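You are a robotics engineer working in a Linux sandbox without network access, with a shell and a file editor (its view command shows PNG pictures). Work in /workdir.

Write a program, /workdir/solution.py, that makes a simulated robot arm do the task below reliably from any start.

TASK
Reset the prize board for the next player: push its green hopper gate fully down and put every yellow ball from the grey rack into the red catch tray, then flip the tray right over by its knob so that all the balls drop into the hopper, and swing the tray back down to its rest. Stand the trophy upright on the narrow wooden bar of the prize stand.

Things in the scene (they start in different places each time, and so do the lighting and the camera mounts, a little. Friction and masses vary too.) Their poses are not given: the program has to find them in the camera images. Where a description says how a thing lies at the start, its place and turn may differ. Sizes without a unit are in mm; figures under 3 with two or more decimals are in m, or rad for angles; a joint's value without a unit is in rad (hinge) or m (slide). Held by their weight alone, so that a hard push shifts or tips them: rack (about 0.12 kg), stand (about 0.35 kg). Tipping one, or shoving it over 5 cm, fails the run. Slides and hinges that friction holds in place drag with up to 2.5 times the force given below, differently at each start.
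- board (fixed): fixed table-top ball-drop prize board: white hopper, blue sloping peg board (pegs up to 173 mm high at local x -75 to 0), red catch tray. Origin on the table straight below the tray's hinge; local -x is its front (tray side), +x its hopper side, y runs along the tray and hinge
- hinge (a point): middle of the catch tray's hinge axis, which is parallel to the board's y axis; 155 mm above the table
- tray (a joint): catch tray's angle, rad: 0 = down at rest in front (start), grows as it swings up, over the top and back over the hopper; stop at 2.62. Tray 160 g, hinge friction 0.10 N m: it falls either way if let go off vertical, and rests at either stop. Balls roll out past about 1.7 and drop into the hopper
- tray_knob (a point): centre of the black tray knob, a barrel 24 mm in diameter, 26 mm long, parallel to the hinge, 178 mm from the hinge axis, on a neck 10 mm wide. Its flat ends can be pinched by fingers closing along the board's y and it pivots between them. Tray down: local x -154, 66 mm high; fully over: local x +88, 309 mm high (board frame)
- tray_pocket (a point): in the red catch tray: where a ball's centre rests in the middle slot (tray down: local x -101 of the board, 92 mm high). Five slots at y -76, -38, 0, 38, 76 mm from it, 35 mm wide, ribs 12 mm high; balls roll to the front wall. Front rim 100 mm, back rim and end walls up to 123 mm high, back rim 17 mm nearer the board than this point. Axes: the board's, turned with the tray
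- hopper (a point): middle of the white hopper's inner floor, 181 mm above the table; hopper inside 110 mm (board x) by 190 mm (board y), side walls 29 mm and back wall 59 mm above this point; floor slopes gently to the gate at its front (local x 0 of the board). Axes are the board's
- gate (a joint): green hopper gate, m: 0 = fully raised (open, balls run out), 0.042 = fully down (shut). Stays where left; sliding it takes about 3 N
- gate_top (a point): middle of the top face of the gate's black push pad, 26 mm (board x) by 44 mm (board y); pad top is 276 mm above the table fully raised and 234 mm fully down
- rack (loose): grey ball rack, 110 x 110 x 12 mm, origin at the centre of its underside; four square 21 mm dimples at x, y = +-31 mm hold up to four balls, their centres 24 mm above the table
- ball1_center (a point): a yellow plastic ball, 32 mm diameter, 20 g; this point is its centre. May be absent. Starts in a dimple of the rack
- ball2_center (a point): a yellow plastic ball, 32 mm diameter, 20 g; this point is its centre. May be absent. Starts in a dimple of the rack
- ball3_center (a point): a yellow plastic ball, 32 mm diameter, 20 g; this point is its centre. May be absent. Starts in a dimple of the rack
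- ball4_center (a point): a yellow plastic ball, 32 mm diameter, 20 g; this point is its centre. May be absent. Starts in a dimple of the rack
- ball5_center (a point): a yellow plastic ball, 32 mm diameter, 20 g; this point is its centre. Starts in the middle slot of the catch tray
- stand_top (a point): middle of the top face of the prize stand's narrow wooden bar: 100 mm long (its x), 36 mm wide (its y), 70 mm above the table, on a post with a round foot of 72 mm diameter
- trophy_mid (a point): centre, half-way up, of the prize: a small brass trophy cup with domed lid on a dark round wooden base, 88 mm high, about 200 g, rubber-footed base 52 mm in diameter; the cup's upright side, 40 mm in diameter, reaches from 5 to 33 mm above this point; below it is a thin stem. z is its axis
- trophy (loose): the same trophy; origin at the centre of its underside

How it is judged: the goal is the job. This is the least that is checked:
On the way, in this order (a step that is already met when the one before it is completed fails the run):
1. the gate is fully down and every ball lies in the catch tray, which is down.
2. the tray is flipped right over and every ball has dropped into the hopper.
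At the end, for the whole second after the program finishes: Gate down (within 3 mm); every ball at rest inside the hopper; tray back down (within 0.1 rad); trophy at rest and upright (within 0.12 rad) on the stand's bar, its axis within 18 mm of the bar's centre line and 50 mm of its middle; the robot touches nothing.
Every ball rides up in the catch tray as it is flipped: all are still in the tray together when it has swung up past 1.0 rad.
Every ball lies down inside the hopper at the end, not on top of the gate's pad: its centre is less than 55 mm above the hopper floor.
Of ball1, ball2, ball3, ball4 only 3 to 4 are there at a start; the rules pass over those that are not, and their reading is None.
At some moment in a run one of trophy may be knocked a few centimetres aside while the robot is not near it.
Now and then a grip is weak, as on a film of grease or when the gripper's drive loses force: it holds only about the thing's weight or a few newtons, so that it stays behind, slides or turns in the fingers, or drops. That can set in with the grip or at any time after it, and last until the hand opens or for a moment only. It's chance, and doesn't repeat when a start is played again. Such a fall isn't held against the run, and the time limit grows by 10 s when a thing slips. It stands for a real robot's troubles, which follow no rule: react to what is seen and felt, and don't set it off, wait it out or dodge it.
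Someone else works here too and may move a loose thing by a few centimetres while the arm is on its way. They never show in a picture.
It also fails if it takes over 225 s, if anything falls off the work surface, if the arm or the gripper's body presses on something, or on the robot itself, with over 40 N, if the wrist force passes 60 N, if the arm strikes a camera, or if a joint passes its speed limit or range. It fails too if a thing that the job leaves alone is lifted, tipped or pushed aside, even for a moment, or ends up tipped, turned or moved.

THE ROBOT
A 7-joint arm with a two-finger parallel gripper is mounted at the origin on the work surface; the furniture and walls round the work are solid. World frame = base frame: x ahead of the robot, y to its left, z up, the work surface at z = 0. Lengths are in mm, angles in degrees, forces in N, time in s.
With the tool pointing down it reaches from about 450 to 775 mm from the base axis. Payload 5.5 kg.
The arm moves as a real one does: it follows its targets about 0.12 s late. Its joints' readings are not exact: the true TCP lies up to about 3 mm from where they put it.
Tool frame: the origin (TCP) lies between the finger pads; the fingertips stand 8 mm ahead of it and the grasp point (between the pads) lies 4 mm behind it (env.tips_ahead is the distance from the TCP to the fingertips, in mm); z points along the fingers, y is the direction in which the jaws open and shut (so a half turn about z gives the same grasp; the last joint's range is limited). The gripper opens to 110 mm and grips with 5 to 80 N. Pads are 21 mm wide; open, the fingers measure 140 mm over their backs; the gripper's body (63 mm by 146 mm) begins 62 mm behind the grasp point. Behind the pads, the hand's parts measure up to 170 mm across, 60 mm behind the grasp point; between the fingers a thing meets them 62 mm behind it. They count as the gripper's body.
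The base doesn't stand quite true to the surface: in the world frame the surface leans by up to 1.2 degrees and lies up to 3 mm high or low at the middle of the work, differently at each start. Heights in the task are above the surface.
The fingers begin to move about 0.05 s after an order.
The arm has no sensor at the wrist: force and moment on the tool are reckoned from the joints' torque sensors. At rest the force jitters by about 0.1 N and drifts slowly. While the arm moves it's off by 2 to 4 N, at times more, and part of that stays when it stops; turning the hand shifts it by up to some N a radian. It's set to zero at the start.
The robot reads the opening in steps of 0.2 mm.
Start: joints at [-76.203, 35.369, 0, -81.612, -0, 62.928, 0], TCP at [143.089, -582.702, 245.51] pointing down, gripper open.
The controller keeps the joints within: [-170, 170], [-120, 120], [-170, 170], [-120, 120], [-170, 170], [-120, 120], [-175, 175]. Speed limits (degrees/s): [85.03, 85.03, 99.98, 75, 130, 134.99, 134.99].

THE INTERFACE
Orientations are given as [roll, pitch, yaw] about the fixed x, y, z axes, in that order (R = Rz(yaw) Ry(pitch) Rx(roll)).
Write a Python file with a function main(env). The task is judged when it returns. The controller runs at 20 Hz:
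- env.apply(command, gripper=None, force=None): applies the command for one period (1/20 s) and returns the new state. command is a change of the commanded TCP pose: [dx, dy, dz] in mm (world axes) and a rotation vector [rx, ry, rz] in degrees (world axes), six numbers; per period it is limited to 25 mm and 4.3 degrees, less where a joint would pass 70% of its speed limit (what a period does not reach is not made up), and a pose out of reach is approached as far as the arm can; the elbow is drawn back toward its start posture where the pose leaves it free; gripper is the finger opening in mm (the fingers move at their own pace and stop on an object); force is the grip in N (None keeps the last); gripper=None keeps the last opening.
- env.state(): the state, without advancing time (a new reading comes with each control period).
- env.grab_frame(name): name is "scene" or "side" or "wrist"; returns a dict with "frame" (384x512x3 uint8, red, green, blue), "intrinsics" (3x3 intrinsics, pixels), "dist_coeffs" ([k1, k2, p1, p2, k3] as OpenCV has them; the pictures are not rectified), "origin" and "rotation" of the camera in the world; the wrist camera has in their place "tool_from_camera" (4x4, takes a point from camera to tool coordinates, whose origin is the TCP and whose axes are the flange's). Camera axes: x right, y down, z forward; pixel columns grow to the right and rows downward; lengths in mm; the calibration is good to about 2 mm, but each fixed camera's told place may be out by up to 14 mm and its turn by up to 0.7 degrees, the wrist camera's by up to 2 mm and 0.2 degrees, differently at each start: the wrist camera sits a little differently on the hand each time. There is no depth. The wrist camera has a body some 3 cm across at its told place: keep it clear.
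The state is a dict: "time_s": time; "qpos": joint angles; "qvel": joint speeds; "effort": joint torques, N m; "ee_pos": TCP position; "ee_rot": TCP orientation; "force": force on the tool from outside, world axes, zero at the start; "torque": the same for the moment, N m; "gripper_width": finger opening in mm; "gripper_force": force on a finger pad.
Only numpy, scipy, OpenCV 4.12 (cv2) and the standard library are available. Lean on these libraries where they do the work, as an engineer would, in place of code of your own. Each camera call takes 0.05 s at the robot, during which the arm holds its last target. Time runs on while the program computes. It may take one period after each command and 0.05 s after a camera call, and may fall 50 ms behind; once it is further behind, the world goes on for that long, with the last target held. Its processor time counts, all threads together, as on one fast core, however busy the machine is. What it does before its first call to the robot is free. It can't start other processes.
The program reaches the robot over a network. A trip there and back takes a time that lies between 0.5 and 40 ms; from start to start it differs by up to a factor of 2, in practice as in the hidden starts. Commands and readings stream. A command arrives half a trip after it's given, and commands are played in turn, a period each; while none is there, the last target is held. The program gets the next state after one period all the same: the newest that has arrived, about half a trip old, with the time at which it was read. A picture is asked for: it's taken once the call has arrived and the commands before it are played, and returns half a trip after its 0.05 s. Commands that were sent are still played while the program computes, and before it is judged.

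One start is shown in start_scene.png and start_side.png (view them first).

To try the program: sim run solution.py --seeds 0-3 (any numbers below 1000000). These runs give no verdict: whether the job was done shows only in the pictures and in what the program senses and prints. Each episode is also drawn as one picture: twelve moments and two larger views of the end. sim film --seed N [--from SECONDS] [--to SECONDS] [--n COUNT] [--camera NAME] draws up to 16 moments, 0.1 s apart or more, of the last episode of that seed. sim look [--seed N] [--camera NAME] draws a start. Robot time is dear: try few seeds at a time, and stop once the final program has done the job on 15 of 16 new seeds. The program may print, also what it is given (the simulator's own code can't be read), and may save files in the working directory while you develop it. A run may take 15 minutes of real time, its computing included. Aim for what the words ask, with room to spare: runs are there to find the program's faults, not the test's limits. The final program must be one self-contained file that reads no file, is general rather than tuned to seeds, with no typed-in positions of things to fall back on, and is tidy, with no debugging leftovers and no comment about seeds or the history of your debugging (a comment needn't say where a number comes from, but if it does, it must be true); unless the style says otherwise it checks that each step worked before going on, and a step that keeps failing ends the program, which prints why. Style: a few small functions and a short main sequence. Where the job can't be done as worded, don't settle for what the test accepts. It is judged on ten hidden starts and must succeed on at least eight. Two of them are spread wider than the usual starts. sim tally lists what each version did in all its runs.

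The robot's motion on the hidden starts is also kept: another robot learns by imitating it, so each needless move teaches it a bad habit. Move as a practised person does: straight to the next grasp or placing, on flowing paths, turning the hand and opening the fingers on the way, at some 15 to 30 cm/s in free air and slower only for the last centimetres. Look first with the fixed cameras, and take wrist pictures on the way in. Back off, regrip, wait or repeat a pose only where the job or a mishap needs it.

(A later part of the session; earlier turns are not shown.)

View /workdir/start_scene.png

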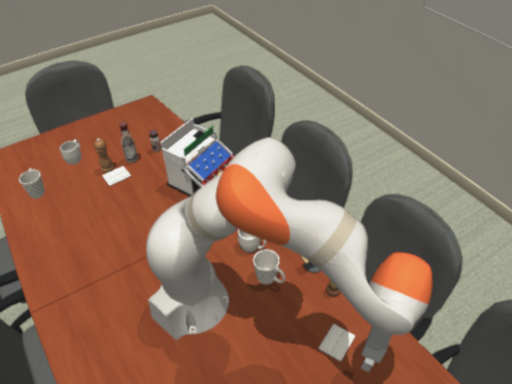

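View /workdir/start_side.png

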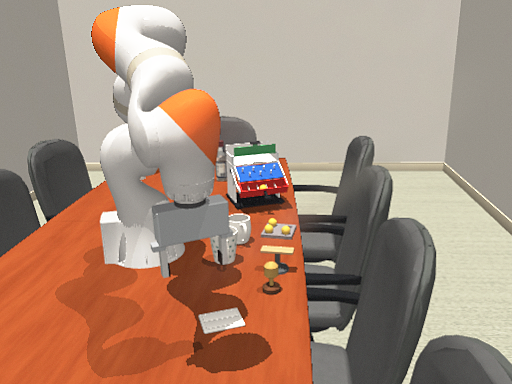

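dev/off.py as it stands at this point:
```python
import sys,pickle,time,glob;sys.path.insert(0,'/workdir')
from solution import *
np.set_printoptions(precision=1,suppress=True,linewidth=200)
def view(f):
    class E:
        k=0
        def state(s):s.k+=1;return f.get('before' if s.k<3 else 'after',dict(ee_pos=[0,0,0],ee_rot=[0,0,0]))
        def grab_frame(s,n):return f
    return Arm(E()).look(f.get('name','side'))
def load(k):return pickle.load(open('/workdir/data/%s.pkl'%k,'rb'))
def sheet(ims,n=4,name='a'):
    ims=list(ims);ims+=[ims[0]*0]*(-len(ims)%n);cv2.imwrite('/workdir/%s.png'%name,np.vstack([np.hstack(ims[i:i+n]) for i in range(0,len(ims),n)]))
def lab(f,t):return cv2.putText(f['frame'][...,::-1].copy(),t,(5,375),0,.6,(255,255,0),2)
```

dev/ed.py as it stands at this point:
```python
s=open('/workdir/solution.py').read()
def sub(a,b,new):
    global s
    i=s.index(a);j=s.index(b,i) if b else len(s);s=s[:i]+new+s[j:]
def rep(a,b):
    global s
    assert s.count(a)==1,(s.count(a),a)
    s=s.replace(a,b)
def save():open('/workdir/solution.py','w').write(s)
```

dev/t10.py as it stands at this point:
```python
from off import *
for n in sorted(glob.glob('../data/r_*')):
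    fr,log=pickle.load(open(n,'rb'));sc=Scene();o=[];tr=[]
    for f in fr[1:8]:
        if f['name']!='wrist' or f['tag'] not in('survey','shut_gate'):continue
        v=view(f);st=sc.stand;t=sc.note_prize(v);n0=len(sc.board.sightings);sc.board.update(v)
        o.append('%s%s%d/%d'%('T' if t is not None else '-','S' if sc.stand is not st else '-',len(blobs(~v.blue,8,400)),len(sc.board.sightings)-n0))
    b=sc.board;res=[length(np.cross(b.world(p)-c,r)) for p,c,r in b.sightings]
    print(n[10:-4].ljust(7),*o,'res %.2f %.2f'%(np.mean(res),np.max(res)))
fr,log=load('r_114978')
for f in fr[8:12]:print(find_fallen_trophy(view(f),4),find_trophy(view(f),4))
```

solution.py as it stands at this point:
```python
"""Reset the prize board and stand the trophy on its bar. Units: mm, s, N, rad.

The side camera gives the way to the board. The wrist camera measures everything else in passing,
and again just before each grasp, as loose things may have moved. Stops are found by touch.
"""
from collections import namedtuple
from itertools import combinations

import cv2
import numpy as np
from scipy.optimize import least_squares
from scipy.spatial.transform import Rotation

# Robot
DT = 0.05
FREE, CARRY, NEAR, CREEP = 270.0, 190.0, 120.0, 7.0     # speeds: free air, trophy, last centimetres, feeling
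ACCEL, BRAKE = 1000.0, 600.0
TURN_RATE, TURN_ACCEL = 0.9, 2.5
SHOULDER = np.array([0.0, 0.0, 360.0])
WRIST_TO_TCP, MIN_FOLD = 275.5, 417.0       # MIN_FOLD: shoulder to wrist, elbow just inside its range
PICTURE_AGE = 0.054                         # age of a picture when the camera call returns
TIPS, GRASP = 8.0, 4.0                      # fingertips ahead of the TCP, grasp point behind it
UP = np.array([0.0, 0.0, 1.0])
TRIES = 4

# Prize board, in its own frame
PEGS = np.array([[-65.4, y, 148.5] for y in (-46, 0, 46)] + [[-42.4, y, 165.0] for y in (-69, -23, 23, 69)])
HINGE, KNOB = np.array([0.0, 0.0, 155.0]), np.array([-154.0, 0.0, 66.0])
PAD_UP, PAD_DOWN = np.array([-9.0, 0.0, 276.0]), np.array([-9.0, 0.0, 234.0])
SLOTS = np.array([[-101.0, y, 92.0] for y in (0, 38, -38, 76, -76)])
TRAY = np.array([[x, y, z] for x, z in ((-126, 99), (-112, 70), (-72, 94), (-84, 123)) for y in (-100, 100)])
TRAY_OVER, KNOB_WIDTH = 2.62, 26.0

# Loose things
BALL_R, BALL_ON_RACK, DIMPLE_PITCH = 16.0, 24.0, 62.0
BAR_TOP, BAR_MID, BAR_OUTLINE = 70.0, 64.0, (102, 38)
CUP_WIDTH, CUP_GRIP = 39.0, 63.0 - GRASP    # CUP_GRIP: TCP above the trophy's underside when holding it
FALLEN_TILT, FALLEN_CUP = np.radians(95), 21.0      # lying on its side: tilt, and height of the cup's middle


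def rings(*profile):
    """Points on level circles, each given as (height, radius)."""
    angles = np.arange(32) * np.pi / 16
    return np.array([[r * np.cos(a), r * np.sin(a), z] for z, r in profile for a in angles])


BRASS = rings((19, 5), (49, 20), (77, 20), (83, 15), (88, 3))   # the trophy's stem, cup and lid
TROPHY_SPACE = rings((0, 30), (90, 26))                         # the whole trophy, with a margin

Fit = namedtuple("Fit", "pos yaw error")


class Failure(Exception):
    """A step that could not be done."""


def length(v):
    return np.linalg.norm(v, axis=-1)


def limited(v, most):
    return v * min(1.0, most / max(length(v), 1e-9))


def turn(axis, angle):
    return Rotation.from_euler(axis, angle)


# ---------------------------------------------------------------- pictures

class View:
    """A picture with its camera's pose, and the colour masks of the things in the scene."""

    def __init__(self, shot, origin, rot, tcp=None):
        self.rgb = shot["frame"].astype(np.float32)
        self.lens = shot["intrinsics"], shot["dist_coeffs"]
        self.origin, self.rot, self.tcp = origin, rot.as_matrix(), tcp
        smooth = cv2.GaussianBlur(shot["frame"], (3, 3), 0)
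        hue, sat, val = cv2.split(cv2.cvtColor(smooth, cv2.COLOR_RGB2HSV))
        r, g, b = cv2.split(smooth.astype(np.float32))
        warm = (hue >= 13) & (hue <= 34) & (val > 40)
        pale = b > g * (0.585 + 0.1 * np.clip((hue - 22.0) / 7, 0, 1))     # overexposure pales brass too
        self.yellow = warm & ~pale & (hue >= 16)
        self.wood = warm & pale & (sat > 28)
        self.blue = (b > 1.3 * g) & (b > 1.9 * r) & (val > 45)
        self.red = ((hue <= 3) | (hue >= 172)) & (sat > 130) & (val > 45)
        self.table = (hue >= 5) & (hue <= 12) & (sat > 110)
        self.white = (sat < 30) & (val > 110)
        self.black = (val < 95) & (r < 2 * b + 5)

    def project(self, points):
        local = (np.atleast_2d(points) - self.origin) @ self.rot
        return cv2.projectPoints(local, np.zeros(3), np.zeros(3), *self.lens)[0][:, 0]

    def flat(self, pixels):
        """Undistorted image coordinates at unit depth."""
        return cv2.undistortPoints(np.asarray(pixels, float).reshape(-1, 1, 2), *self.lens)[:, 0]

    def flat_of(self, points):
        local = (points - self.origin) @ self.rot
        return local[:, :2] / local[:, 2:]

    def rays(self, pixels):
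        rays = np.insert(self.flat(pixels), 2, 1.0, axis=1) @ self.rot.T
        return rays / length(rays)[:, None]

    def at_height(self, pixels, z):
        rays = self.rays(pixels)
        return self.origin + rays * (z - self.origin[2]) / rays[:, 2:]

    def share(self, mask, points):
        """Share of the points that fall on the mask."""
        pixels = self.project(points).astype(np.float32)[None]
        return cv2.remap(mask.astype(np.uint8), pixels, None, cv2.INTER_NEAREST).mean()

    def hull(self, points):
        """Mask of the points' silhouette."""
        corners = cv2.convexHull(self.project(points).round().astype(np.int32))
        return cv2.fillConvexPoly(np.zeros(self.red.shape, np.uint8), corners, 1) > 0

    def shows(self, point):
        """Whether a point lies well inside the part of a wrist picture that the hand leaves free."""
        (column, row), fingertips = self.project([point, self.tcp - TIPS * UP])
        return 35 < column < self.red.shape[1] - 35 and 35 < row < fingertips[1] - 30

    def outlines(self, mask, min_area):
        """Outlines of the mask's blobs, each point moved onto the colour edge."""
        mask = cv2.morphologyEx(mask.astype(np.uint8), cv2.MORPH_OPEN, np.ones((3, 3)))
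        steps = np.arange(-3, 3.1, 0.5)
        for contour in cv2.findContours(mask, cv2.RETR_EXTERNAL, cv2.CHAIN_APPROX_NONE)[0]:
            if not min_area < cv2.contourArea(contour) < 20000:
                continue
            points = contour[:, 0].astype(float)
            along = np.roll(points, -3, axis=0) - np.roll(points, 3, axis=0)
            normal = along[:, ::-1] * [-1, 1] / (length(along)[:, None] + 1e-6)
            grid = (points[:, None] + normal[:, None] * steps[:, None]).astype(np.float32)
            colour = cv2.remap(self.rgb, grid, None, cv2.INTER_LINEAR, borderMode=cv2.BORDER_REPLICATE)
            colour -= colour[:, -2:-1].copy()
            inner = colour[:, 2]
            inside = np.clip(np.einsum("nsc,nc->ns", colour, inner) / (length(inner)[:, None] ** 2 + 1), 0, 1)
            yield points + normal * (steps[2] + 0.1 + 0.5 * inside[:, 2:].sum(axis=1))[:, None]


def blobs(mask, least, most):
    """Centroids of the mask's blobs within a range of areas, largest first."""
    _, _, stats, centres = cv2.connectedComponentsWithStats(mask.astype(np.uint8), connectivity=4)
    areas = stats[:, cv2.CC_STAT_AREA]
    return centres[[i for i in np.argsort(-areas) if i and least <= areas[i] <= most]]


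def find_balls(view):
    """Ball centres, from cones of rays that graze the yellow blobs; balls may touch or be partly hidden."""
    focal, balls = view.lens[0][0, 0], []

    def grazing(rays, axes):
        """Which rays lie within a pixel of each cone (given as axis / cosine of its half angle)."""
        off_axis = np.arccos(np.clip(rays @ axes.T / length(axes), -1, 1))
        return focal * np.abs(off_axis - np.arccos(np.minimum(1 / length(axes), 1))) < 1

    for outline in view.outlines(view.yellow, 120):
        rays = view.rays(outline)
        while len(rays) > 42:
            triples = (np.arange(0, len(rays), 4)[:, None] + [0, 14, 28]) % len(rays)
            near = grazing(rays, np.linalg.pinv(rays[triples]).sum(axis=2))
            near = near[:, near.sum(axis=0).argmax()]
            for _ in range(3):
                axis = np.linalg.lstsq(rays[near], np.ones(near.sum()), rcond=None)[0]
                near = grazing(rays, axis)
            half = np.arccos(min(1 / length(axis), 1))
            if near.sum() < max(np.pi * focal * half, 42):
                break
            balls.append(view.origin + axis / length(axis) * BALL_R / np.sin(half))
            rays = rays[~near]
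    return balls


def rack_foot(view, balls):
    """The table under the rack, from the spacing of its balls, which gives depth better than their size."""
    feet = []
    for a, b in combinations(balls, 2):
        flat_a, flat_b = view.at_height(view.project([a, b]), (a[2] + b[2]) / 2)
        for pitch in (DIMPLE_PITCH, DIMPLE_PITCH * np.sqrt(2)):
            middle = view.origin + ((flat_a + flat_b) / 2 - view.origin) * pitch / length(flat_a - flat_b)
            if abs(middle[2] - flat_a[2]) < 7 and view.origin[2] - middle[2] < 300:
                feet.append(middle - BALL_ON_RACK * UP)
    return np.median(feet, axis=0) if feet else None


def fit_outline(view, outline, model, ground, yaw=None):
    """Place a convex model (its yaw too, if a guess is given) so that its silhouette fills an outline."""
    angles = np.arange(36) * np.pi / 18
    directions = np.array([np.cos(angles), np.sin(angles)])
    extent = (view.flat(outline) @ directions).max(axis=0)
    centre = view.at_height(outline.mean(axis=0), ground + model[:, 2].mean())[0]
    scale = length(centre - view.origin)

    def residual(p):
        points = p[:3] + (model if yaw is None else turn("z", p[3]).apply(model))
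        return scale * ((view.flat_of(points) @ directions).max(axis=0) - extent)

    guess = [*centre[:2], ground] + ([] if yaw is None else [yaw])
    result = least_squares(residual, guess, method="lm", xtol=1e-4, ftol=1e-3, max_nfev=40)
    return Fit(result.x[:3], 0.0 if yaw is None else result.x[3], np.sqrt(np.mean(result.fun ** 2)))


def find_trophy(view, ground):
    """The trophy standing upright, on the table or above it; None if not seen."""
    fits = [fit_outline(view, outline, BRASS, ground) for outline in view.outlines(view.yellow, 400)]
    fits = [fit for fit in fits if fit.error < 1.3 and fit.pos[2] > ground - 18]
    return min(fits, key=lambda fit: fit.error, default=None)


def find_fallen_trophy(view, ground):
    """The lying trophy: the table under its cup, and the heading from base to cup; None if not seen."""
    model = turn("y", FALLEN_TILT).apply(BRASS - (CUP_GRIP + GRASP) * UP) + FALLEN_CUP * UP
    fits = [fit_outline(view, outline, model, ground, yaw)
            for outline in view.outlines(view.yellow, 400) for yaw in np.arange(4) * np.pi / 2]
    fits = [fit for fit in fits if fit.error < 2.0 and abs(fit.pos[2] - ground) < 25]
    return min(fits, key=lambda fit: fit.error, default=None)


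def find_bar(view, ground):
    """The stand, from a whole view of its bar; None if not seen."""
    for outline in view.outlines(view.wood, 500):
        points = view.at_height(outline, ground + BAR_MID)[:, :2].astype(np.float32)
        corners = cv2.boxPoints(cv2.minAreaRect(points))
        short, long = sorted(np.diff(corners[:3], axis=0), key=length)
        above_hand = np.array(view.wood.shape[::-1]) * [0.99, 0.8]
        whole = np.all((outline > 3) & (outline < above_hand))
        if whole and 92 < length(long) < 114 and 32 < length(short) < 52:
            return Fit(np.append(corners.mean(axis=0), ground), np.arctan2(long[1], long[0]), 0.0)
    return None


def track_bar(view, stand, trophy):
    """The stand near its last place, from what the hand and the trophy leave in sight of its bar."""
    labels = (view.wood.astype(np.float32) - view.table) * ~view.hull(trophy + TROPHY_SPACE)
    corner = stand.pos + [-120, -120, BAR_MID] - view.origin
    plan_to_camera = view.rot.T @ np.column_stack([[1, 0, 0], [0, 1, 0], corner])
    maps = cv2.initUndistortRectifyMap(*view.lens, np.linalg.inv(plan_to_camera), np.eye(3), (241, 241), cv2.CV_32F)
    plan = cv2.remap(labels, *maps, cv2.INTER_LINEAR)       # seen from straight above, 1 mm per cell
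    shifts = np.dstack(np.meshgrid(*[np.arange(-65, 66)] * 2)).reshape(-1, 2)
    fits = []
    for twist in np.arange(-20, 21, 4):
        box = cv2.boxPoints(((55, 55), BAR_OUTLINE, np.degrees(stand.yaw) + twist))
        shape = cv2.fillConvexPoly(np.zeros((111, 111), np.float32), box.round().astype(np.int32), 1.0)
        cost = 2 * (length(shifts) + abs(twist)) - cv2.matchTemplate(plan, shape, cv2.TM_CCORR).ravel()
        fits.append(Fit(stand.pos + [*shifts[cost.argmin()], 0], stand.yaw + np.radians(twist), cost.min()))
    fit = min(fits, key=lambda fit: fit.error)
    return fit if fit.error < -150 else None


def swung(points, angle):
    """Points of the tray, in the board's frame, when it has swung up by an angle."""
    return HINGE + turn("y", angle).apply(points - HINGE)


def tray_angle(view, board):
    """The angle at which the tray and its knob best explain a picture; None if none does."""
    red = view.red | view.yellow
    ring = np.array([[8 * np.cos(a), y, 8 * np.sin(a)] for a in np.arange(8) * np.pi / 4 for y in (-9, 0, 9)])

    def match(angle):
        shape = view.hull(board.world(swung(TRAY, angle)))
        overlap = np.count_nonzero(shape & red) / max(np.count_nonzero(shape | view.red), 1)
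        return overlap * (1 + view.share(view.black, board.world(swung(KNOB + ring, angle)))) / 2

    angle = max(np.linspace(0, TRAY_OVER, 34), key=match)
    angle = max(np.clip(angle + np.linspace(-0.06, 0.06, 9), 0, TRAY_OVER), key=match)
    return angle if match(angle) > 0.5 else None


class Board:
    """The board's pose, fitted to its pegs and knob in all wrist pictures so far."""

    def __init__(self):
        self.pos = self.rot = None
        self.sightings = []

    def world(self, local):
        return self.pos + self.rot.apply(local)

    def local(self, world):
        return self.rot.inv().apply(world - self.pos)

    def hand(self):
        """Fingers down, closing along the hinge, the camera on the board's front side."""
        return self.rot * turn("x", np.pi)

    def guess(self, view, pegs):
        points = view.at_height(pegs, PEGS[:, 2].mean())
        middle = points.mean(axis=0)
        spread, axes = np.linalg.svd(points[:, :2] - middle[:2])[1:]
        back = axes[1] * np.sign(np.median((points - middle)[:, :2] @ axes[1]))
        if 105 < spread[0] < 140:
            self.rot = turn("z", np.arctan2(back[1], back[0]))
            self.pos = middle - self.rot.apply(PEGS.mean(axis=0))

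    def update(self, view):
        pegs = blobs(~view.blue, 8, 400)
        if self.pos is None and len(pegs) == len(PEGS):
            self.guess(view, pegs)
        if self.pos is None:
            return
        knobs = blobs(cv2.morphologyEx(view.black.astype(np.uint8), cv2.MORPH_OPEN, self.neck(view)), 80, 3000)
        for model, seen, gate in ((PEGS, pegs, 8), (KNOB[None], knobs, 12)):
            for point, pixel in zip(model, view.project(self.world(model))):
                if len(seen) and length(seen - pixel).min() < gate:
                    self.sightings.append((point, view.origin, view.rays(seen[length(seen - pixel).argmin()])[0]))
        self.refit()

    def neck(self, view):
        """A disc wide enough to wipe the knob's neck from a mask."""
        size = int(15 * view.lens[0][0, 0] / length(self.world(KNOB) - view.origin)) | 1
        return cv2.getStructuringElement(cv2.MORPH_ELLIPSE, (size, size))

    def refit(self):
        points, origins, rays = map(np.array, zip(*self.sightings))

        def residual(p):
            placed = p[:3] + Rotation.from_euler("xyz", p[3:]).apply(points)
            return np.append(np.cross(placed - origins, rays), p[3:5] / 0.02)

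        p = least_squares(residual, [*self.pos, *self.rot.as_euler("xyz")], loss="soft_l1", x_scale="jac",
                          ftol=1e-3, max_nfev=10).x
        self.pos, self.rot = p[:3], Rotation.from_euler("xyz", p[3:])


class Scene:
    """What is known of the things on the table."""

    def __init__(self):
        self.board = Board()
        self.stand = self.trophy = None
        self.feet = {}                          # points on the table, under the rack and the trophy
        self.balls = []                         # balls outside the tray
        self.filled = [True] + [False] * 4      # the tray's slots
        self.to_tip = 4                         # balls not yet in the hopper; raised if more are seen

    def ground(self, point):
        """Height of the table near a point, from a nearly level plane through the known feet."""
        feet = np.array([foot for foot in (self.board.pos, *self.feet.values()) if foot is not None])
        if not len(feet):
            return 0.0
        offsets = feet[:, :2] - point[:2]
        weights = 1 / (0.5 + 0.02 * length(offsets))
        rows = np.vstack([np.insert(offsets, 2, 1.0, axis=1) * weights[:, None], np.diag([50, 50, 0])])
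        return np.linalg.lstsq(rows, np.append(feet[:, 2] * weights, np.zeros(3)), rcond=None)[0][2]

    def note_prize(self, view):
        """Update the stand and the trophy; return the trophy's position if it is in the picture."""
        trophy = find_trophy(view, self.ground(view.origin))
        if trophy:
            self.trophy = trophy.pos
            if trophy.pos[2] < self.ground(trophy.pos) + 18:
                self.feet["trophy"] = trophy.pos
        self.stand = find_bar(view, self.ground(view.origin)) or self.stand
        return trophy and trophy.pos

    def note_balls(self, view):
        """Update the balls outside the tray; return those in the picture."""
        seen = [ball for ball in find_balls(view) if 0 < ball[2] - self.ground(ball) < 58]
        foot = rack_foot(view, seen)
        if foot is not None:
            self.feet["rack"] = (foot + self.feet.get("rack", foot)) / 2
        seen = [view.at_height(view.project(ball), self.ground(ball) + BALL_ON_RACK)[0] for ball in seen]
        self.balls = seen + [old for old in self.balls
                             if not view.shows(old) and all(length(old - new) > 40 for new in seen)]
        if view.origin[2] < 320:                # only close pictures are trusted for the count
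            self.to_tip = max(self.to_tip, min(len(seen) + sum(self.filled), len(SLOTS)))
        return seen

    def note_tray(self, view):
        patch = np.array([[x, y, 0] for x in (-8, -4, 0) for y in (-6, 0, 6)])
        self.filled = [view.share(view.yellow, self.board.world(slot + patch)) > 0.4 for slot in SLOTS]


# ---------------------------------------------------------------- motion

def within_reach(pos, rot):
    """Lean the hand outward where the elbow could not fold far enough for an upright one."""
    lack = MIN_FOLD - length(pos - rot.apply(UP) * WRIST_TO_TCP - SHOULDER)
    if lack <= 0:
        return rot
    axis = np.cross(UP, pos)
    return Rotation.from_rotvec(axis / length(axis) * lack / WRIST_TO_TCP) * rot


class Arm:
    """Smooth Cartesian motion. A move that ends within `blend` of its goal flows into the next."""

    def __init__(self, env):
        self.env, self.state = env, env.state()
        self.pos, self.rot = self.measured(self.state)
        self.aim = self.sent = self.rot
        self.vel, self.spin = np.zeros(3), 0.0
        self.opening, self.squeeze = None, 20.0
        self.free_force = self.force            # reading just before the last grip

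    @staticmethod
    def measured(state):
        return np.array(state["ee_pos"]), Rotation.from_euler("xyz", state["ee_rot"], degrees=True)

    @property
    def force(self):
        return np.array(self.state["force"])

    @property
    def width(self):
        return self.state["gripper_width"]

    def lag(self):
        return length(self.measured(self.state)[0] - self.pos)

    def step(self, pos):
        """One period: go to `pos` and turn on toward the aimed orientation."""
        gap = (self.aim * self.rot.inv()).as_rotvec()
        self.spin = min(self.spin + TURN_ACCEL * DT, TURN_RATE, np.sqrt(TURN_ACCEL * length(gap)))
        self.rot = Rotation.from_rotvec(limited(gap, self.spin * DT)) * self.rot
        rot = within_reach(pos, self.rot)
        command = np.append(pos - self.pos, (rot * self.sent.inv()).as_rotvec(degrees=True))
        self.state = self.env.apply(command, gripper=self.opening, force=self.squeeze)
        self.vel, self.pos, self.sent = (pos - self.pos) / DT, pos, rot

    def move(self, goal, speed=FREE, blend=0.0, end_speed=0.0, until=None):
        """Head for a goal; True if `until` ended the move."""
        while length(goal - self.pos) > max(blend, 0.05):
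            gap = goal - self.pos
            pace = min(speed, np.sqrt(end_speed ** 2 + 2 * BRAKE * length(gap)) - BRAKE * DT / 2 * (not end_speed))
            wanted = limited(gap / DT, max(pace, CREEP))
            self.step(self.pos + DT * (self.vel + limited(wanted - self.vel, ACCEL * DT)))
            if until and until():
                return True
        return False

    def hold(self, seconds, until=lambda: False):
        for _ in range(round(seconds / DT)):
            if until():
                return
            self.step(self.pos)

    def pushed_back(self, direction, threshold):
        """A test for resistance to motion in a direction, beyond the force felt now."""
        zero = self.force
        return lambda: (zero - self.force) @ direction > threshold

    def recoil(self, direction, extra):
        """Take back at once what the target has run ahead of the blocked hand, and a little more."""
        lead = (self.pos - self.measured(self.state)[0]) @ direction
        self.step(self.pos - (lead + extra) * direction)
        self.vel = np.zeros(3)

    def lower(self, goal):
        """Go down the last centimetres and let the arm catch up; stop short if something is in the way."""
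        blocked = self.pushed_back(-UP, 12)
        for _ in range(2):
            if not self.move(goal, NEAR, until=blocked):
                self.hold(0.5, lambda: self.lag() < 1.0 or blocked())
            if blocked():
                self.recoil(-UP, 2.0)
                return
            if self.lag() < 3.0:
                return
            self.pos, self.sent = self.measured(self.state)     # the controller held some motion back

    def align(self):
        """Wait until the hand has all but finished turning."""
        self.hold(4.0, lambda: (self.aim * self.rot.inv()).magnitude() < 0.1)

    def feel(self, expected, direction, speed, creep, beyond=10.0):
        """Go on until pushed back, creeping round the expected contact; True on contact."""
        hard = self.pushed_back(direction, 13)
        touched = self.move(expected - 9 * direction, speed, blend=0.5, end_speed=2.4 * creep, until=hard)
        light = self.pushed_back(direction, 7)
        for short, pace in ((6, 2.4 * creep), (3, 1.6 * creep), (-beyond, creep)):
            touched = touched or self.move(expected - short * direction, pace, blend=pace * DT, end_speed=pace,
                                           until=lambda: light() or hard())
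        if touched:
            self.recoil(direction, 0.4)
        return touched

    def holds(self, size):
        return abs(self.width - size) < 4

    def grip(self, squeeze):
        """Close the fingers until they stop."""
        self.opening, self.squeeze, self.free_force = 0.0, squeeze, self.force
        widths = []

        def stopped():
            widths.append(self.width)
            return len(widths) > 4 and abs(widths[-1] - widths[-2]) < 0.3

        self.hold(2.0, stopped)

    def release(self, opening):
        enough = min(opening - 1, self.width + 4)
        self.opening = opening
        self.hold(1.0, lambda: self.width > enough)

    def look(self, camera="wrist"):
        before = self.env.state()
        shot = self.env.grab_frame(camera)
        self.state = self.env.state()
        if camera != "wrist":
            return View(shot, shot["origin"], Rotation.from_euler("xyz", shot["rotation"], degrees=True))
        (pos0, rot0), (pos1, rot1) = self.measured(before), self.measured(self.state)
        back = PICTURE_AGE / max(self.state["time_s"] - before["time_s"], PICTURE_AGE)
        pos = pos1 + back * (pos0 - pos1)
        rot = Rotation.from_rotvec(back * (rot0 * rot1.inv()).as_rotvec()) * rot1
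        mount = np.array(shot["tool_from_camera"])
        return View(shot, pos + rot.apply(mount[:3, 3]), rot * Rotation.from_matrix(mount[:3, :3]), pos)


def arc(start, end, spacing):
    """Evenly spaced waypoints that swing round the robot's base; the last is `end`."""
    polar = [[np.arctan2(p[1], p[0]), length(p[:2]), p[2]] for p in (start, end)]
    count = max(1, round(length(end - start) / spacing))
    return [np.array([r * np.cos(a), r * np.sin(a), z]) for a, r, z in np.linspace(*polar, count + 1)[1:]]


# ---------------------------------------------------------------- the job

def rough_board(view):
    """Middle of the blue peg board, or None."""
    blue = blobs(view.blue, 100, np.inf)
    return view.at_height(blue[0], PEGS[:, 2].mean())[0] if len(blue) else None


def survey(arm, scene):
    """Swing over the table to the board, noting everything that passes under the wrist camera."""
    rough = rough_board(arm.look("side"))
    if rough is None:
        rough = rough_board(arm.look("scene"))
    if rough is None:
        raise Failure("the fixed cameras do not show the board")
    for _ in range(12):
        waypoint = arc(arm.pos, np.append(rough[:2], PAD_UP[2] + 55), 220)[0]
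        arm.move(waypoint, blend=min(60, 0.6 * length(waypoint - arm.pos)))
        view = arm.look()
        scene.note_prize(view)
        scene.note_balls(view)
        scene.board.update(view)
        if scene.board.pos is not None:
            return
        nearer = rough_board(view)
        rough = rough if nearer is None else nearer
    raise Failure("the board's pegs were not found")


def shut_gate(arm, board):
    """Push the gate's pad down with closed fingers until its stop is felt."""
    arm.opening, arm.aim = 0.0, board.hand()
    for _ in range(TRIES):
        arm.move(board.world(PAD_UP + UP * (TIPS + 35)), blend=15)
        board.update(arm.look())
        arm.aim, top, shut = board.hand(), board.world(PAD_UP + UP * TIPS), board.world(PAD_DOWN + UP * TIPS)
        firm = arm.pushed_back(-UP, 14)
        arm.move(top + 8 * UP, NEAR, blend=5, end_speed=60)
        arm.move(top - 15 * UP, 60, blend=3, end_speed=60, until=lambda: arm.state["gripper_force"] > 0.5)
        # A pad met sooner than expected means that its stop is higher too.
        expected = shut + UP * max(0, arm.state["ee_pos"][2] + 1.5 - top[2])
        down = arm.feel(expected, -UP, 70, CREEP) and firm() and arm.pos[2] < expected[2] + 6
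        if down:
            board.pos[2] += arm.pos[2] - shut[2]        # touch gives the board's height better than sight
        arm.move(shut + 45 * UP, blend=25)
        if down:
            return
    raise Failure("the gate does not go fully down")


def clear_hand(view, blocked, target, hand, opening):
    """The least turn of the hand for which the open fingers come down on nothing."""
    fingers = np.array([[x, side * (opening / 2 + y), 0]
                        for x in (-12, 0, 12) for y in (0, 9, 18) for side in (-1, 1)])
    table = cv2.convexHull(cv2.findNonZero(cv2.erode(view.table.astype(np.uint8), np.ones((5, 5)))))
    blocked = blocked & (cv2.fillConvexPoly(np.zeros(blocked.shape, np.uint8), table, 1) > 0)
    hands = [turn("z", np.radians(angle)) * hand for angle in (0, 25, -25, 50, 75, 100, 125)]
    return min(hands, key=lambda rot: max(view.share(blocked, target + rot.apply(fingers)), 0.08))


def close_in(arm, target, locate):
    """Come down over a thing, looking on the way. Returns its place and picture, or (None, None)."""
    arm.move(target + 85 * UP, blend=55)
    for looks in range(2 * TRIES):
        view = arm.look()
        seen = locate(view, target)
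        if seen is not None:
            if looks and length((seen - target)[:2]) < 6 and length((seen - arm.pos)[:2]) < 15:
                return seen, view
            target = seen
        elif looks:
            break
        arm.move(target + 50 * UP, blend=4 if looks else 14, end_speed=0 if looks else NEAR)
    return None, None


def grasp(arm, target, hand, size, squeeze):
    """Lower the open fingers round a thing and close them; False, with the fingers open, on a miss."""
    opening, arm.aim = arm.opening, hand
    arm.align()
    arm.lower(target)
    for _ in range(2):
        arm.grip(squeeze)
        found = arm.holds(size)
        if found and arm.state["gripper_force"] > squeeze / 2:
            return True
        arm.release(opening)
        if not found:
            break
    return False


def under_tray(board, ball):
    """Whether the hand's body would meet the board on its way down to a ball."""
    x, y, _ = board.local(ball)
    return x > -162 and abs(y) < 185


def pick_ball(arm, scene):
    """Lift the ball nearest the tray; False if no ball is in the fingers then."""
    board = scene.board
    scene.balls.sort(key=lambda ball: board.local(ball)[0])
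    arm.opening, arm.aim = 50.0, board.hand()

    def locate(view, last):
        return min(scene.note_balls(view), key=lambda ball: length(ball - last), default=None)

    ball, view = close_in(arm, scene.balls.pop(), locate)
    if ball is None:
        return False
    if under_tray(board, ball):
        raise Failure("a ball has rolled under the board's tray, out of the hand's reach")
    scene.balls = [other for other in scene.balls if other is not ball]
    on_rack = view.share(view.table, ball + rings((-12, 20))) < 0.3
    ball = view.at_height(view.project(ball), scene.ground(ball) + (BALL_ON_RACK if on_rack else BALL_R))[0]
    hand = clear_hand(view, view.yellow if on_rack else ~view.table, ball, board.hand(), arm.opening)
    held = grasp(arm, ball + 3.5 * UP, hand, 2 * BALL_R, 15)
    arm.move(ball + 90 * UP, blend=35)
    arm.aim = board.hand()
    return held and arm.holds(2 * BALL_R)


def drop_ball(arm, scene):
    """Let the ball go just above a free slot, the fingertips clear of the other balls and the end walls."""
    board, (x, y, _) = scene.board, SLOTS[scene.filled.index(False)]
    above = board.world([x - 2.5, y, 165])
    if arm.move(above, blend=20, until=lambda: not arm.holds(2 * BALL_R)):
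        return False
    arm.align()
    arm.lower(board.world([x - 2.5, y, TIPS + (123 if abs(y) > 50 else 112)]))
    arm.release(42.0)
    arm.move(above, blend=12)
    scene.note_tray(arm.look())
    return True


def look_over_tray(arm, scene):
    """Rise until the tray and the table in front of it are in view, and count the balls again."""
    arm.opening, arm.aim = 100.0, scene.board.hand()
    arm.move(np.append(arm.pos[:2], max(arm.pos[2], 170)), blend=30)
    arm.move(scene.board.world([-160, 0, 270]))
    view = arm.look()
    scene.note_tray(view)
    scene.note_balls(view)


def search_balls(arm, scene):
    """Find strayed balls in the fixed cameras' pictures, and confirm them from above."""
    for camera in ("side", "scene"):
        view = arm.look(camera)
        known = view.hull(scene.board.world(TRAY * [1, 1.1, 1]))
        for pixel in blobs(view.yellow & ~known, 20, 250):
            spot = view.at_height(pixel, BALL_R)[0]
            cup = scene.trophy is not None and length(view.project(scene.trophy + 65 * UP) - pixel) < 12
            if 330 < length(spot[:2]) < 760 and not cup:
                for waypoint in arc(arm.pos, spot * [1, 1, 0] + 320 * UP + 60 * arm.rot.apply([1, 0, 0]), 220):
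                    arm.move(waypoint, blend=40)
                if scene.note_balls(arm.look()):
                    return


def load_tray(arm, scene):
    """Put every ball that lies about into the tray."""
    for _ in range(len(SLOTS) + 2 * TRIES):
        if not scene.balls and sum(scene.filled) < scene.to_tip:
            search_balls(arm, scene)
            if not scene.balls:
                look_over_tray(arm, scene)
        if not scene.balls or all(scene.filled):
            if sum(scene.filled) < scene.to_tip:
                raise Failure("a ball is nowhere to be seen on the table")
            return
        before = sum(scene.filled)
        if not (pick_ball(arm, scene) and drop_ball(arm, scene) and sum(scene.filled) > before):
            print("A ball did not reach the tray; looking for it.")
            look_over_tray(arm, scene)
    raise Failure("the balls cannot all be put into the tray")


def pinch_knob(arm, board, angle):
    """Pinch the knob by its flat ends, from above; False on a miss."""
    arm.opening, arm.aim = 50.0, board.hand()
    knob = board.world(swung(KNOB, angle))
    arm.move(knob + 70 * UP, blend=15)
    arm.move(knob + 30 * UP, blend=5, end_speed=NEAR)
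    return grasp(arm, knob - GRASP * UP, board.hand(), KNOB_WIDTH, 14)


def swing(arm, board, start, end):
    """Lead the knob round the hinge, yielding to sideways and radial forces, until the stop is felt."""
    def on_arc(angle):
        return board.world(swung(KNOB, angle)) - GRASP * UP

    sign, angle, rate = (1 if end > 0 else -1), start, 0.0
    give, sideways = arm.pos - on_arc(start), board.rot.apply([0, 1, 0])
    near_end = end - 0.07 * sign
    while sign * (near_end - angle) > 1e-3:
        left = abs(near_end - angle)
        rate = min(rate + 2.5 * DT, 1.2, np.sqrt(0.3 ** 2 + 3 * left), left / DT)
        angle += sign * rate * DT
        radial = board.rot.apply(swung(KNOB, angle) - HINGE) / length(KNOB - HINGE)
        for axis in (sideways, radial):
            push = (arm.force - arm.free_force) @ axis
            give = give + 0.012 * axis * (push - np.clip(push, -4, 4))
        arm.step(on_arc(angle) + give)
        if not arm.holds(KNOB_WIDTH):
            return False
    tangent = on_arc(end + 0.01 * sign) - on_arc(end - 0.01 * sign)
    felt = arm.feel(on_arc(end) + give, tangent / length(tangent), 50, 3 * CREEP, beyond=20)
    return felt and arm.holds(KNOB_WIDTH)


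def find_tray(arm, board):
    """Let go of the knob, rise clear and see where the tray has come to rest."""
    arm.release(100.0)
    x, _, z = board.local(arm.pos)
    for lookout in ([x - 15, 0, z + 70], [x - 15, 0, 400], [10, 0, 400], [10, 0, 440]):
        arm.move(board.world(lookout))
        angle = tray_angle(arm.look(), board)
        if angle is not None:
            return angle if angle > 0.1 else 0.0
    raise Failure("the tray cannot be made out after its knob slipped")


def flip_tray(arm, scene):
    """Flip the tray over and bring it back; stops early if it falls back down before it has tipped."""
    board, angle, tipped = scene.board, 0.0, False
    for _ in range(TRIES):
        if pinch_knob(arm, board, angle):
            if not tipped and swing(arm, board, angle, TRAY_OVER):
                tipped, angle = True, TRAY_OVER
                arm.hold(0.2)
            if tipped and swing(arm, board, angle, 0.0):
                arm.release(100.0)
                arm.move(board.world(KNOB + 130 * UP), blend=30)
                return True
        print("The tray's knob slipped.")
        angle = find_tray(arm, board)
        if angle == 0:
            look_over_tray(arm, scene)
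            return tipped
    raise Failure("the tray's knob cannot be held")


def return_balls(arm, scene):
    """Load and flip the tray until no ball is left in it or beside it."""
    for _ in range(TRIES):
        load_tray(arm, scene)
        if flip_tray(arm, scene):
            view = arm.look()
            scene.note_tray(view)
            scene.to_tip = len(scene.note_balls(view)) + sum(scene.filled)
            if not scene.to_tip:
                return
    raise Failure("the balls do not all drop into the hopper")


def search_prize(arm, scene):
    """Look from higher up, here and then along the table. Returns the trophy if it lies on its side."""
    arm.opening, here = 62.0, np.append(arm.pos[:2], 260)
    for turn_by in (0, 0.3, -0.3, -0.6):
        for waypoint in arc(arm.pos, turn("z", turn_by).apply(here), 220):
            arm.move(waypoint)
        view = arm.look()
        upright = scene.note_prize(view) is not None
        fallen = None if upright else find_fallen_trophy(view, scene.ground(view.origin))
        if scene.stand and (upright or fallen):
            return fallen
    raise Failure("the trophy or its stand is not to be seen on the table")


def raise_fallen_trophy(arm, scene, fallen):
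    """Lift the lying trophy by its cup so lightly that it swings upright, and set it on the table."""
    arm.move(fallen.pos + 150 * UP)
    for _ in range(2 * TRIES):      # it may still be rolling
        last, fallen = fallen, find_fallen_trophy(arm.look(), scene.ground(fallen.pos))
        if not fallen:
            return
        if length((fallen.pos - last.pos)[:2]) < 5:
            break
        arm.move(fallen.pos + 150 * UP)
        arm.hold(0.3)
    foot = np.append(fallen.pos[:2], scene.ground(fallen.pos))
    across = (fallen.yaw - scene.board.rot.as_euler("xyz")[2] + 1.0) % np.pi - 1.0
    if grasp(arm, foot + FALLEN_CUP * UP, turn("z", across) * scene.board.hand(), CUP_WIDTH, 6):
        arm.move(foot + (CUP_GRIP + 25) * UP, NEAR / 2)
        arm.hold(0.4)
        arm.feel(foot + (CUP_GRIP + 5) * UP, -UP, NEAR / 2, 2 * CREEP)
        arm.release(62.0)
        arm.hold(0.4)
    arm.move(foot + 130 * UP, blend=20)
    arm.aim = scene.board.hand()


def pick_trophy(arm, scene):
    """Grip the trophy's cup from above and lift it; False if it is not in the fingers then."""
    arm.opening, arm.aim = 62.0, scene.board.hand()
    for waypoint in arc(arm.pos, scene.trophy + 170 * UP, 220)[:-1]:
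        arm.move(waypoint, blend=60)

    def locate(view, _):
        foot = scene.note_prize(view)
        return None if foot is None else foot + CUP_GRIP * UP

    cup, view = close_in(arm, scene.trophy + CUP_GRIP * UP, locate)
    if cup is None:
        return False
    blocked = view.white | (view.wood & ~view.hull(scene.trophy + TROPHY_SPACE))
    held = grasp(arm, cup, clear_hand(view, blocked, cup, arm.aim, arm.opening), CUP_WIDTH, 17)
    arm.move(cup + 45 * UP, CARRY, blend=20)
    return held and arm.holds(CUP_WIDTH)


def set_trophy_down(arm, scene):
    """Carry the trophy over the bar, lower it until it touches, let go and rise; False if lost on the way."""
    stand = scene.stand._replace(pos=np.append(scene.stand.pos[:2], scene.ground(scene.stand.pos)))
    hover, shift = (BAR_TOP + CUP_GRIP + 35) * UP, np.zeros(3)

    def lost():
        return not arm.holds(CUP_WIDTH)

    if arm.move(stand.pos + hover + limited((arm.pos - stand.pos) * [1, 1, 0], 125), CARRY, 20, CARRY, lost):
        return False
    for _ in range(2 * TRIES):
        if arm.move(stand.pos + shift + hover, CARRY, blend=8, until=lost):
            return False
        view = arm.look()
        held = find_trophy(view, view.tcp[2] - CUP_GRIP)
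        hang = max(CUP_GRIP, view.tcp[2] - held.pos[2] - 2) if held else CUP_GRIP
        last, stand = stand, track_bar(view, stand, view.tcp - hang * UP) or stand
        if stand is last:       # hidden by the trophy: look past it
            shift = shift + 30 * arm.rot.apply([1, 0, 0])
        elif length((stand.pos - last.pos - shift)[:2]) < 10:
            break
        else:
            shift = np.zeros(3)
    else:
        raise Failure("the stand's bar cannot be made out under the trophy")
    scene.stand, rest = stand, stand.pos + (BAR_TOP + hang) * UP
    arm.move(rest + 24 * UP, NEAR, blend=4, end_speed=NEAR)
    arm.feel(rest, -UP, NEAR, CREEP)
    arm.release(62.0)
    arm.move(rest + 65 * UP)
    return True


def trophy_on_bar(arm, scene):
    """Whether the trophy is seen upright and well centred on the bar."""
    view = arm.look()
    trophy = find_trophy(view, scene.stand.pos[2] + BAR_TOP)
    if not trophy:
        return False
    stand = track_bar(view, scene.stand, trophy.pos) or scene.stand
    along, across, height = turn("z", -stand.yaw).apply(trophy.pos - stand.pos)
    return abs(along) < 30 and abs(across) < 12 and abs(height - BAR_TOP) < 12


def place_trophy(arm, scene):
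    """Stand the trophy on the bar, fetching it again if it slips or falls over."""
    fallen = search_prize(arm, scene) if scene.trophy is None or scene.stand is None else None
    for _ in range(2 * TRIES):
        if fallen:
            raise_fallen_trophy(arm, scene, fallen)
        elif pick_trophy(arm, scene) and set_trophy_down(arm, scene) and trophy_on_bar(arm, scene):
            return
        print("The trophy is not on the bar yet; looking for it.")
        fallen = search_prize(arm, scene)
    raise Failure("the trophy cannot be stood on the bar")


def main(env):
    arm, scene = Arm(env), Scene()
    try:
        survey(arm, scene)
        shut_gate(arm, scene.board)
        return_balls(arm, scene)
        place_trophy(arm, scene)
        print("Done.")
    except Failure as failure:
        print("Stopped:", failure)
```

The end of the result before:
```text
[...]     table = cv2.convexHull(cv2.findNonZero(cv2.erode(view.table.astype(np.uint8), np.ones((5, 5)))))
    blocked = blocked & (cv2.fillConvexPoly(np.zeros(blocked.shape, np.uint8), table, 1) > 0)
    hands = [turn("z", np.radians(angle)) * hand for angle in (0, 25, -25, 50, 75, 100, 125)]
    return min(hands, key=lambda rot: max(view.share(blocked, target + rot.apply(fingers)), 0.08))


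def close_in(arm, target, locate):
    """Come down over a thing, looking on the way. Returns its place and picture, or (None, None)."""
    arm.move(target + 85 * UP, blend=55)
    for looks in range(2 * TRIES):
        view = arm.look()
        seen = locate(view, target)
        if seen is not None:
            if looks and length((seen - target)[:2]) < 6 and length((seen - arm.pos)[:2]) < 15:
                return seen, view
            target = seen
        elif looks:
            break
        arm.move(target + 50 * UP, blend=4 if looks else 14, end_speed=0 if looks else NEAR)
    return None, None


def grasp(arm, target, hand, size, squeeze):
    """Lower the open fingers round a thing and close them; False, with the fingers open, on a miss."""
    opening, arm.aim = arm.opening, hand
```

```bash
cd /workdir/dev; python3 - <<'E'
from off import *
ims=[]
fr,log=load('r_129555')
for f in fr[1:6]:
    v=view(f);print(find_bar(v,0))
a=f['frame'][...,::-1].copy();ims.append(a.copy());a[v.wood]=(255,0,255);ims.append(a)
fr,log=load('r_135244');f=fr[10];v=view(f);print(v.origin,np.array(find_balls(v)),v.project(find_balls(v)))
a=f['frame'][...,::-1].copy();ims.append(a.copy());a[v.yellow]=(255,0,255);ims.append(a)
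sheet(ims,2)
E
```

View /workdir/a.png

```text
Fit(pos=array([ 277.7, -327.7,    0. ]), yaw=np.float32(0.64662623), error=0.0)
Fit(pos=array([ 275.6, -329.2,    0. ]), yaw=np.float32(0.6462738), error=0.0)
Fit(pos=array([ 275.3, -330.4,    0. ]), yaw=np.float32(0.6526238), error=0.0)
None
Fit(pos=array([609.6, 228. ,   0. ]), yaw=np.float32(0.26125672), error=0.0)
[445.2 116.1 270.2] [[453.7 270.7  97.7]
 [409.6 355.    8.7]
 [482.6 138.7  25.5]
 [410.8  88.6  24.9]
 [471.8  77.8  24.4]] [[257.2 311.1]
 [297.5 311.3]
 [212.7 135.3]
 [290.5  68.7]
 [217.   60.9]]
```

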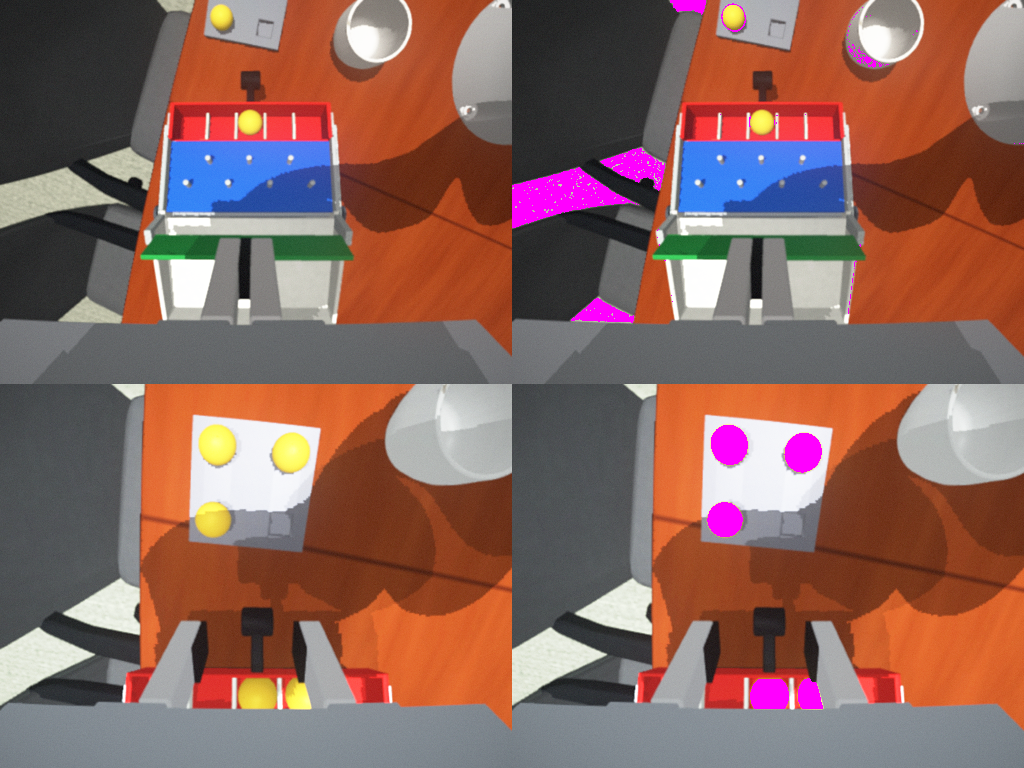

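```bash
cd /workdir/dev; python3 - <<'E'
from ed import *
rep('''    def shows(self''','''    def tabletop(self):
        """Mask of the table with all that stands on it, without the floor and chairs beyond its edge."""
        mask = cv2.erode(self.table.astype(np.uint8), np.ones((5, 5)))
        return mask.any() and cv2.fillConvexPoly(mask, cv2.convexHull(cv2.findNonZero(mask)), 1) > 0

    def shows(self''')
sub("    table = cv2.convexHull(cv2.findNonZero(cv2.erode(view","    hands = [","    blocked = blocked & view.tabletop()\n")
sub("def find_bar","def track_bar",'''def find_bar(view, ground):
    """The stand, from a whole view of its bar; None if not seen."""
    above_hand = np.array(view.wood.shape[::-1]) * [0.99, HAND_ROW]
    for outline in view.outlines(view.wood, 500):
        points = view.at_height(outline, ground + BAR_MID)[:, :2].astype(np.float32)
        corners = cv2.boxPoints(cv2.minAreaRect(points))
        short, long = sorted(np.diff(corners[:3], axis=0), key=length)
        foot = np.append(corners.mean(axis=0), ground)
        if (92 < length(long) < 114 and 32 < length(short) < 52
                and cv2.contourArea(points) > 0.75 * length(long) * length(short)
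                and np.all((outline > 3) & (outline < above_hand))
                and view.share(view.table, foot + rings((0, 60))) > 0.25):
            return Fit(foot, np.arctan2(long[1], long[0]), 0.0)
    return None


''')
rep("labels = (view.wood.astype(np.float32) - view.table) * ~view.hull(trophy + TROPHY_SPACE)","labels = (view.wood.astype(np.float32) - view.table) * (view.tabletop() & ~view.hull(trophy + TROPHY_SPACE))")
rep("TIPS, GRASP =","HAND_ROW = 0.8                              # the hand's body fills a wrist picture below this share of its height\nTIPS, GRASP =")
rep('''        seen = [ball for ball in find_balls(view) if 0 < ball[2] - self.ground(ball) < 58]
''','''        clear = np.zeros(view.red.shape, bool)
        clear[:int(HAND_ROW * len(clear)) - 15] = True
        if self.board.pos is not None:
            clear &= ~view.hull(self.board.world(TRAY))
        seen = [ball for ball in find_balls(view) if 0 < ball[2] - self.ground(ball) < 58 and view.share(clear, ball)]
''')
rep('''        scene.note_balls(view)
        scene.board.update(view)
''','''        scene.board.update(view)
        scene.note_balls(view)
''')
save()
E
cat > t12.py <<'E'
from off import *
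for n in sorted(glob.glob('../data/r_*')):
    fr,log=pickle.load(open(n,'rb'));sc=Scene();o='';S=[];trk=[]
    for f in fr:
        if f['name']!='wrist' or f['tag']=='main':continue
        v=view(f);b=find_bar(v,0)
        if b:S.append(b.pos[:2])
        if f['tag'] in('survey','shut_gate'):sc.board.update(v)
        if f['tag'] in('survey',):sc.note_prize(v)
        if f['tag']=='close_in' and f['after']['time_s']>30:sc.note_prize(v)
        if f['tag']=='set_trophy_down':t=track_bar(v,sc.stand,v.tcp-CUP_GRIP*UP);trk.append(t and (round(length(t.pos-sc.stand.pos)),round(t.error)))
        o+=str(len(sc.note_balls(v)))
    print(n[10:-4].ljust(7),o,'bars',len(S),np.ptp(S,axis=0),trk)
E
python3 t12.py; awk 'length>118' ../solution.py
```

```text
100685  0024441444133302220111100000000 bars 3 [1.7 1.9] []
102472  0044044033022011000000 bars 3 [0.5 3.4] [(1, -2577)]
103369  00231033022011000000 bars 4 [3.5 2.3] [(3, -499)]
109808  002442444441330222220110000000 bars 2 [0.3 2. ] [(1, -570)]
111569  0033033022011000000 bars 4 [5.1 5.7] [(3, -2645)]
114978  003300000000000000 bars 3 [1.8 1.7] [(1, -573), (1, -775)]
123229  0003331331220110000000 bars 2 [2.3 0. ] [(2, -831)]
123336  00440044033022011000000 bars 3 [3.7 3. ] [(3, -825)]
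125064  00443441330220110000000 bars 1 [0. 0.] [(2, -1228)]
126088  0044044133022011000000 bars 3 [2.3 2.2] [(0, -701)]
126690  0044244133022011000000 bars 3 [2.5 2.7] [(2, -736)]
129555  01331330220110000000 bars 3 [2.4 2.7] [(9, -1777)]
130069  01440440330220110000000 bars 5 [8.3 7.8] [(3, -3005)]
131467  0033133022011000000 bars 2 [2.4 0.5] [(1, -959)]
135244  00044244133022011000000000 bars 5 [5.2 2.3] [(2, -1821)]
136122  0231033022011000000 bars 3 [7.1 5.8] [(2, -2618)]
86736   02442443331221110000000 bars 3 [1.7 4.2] [(8, -2130)]
91501   0044004403302201100000000 bars 5 [2.8 2.5] []
94305   00044044033022011000000 bars 4 [2.4 2.3] [(2, -2328)]
```

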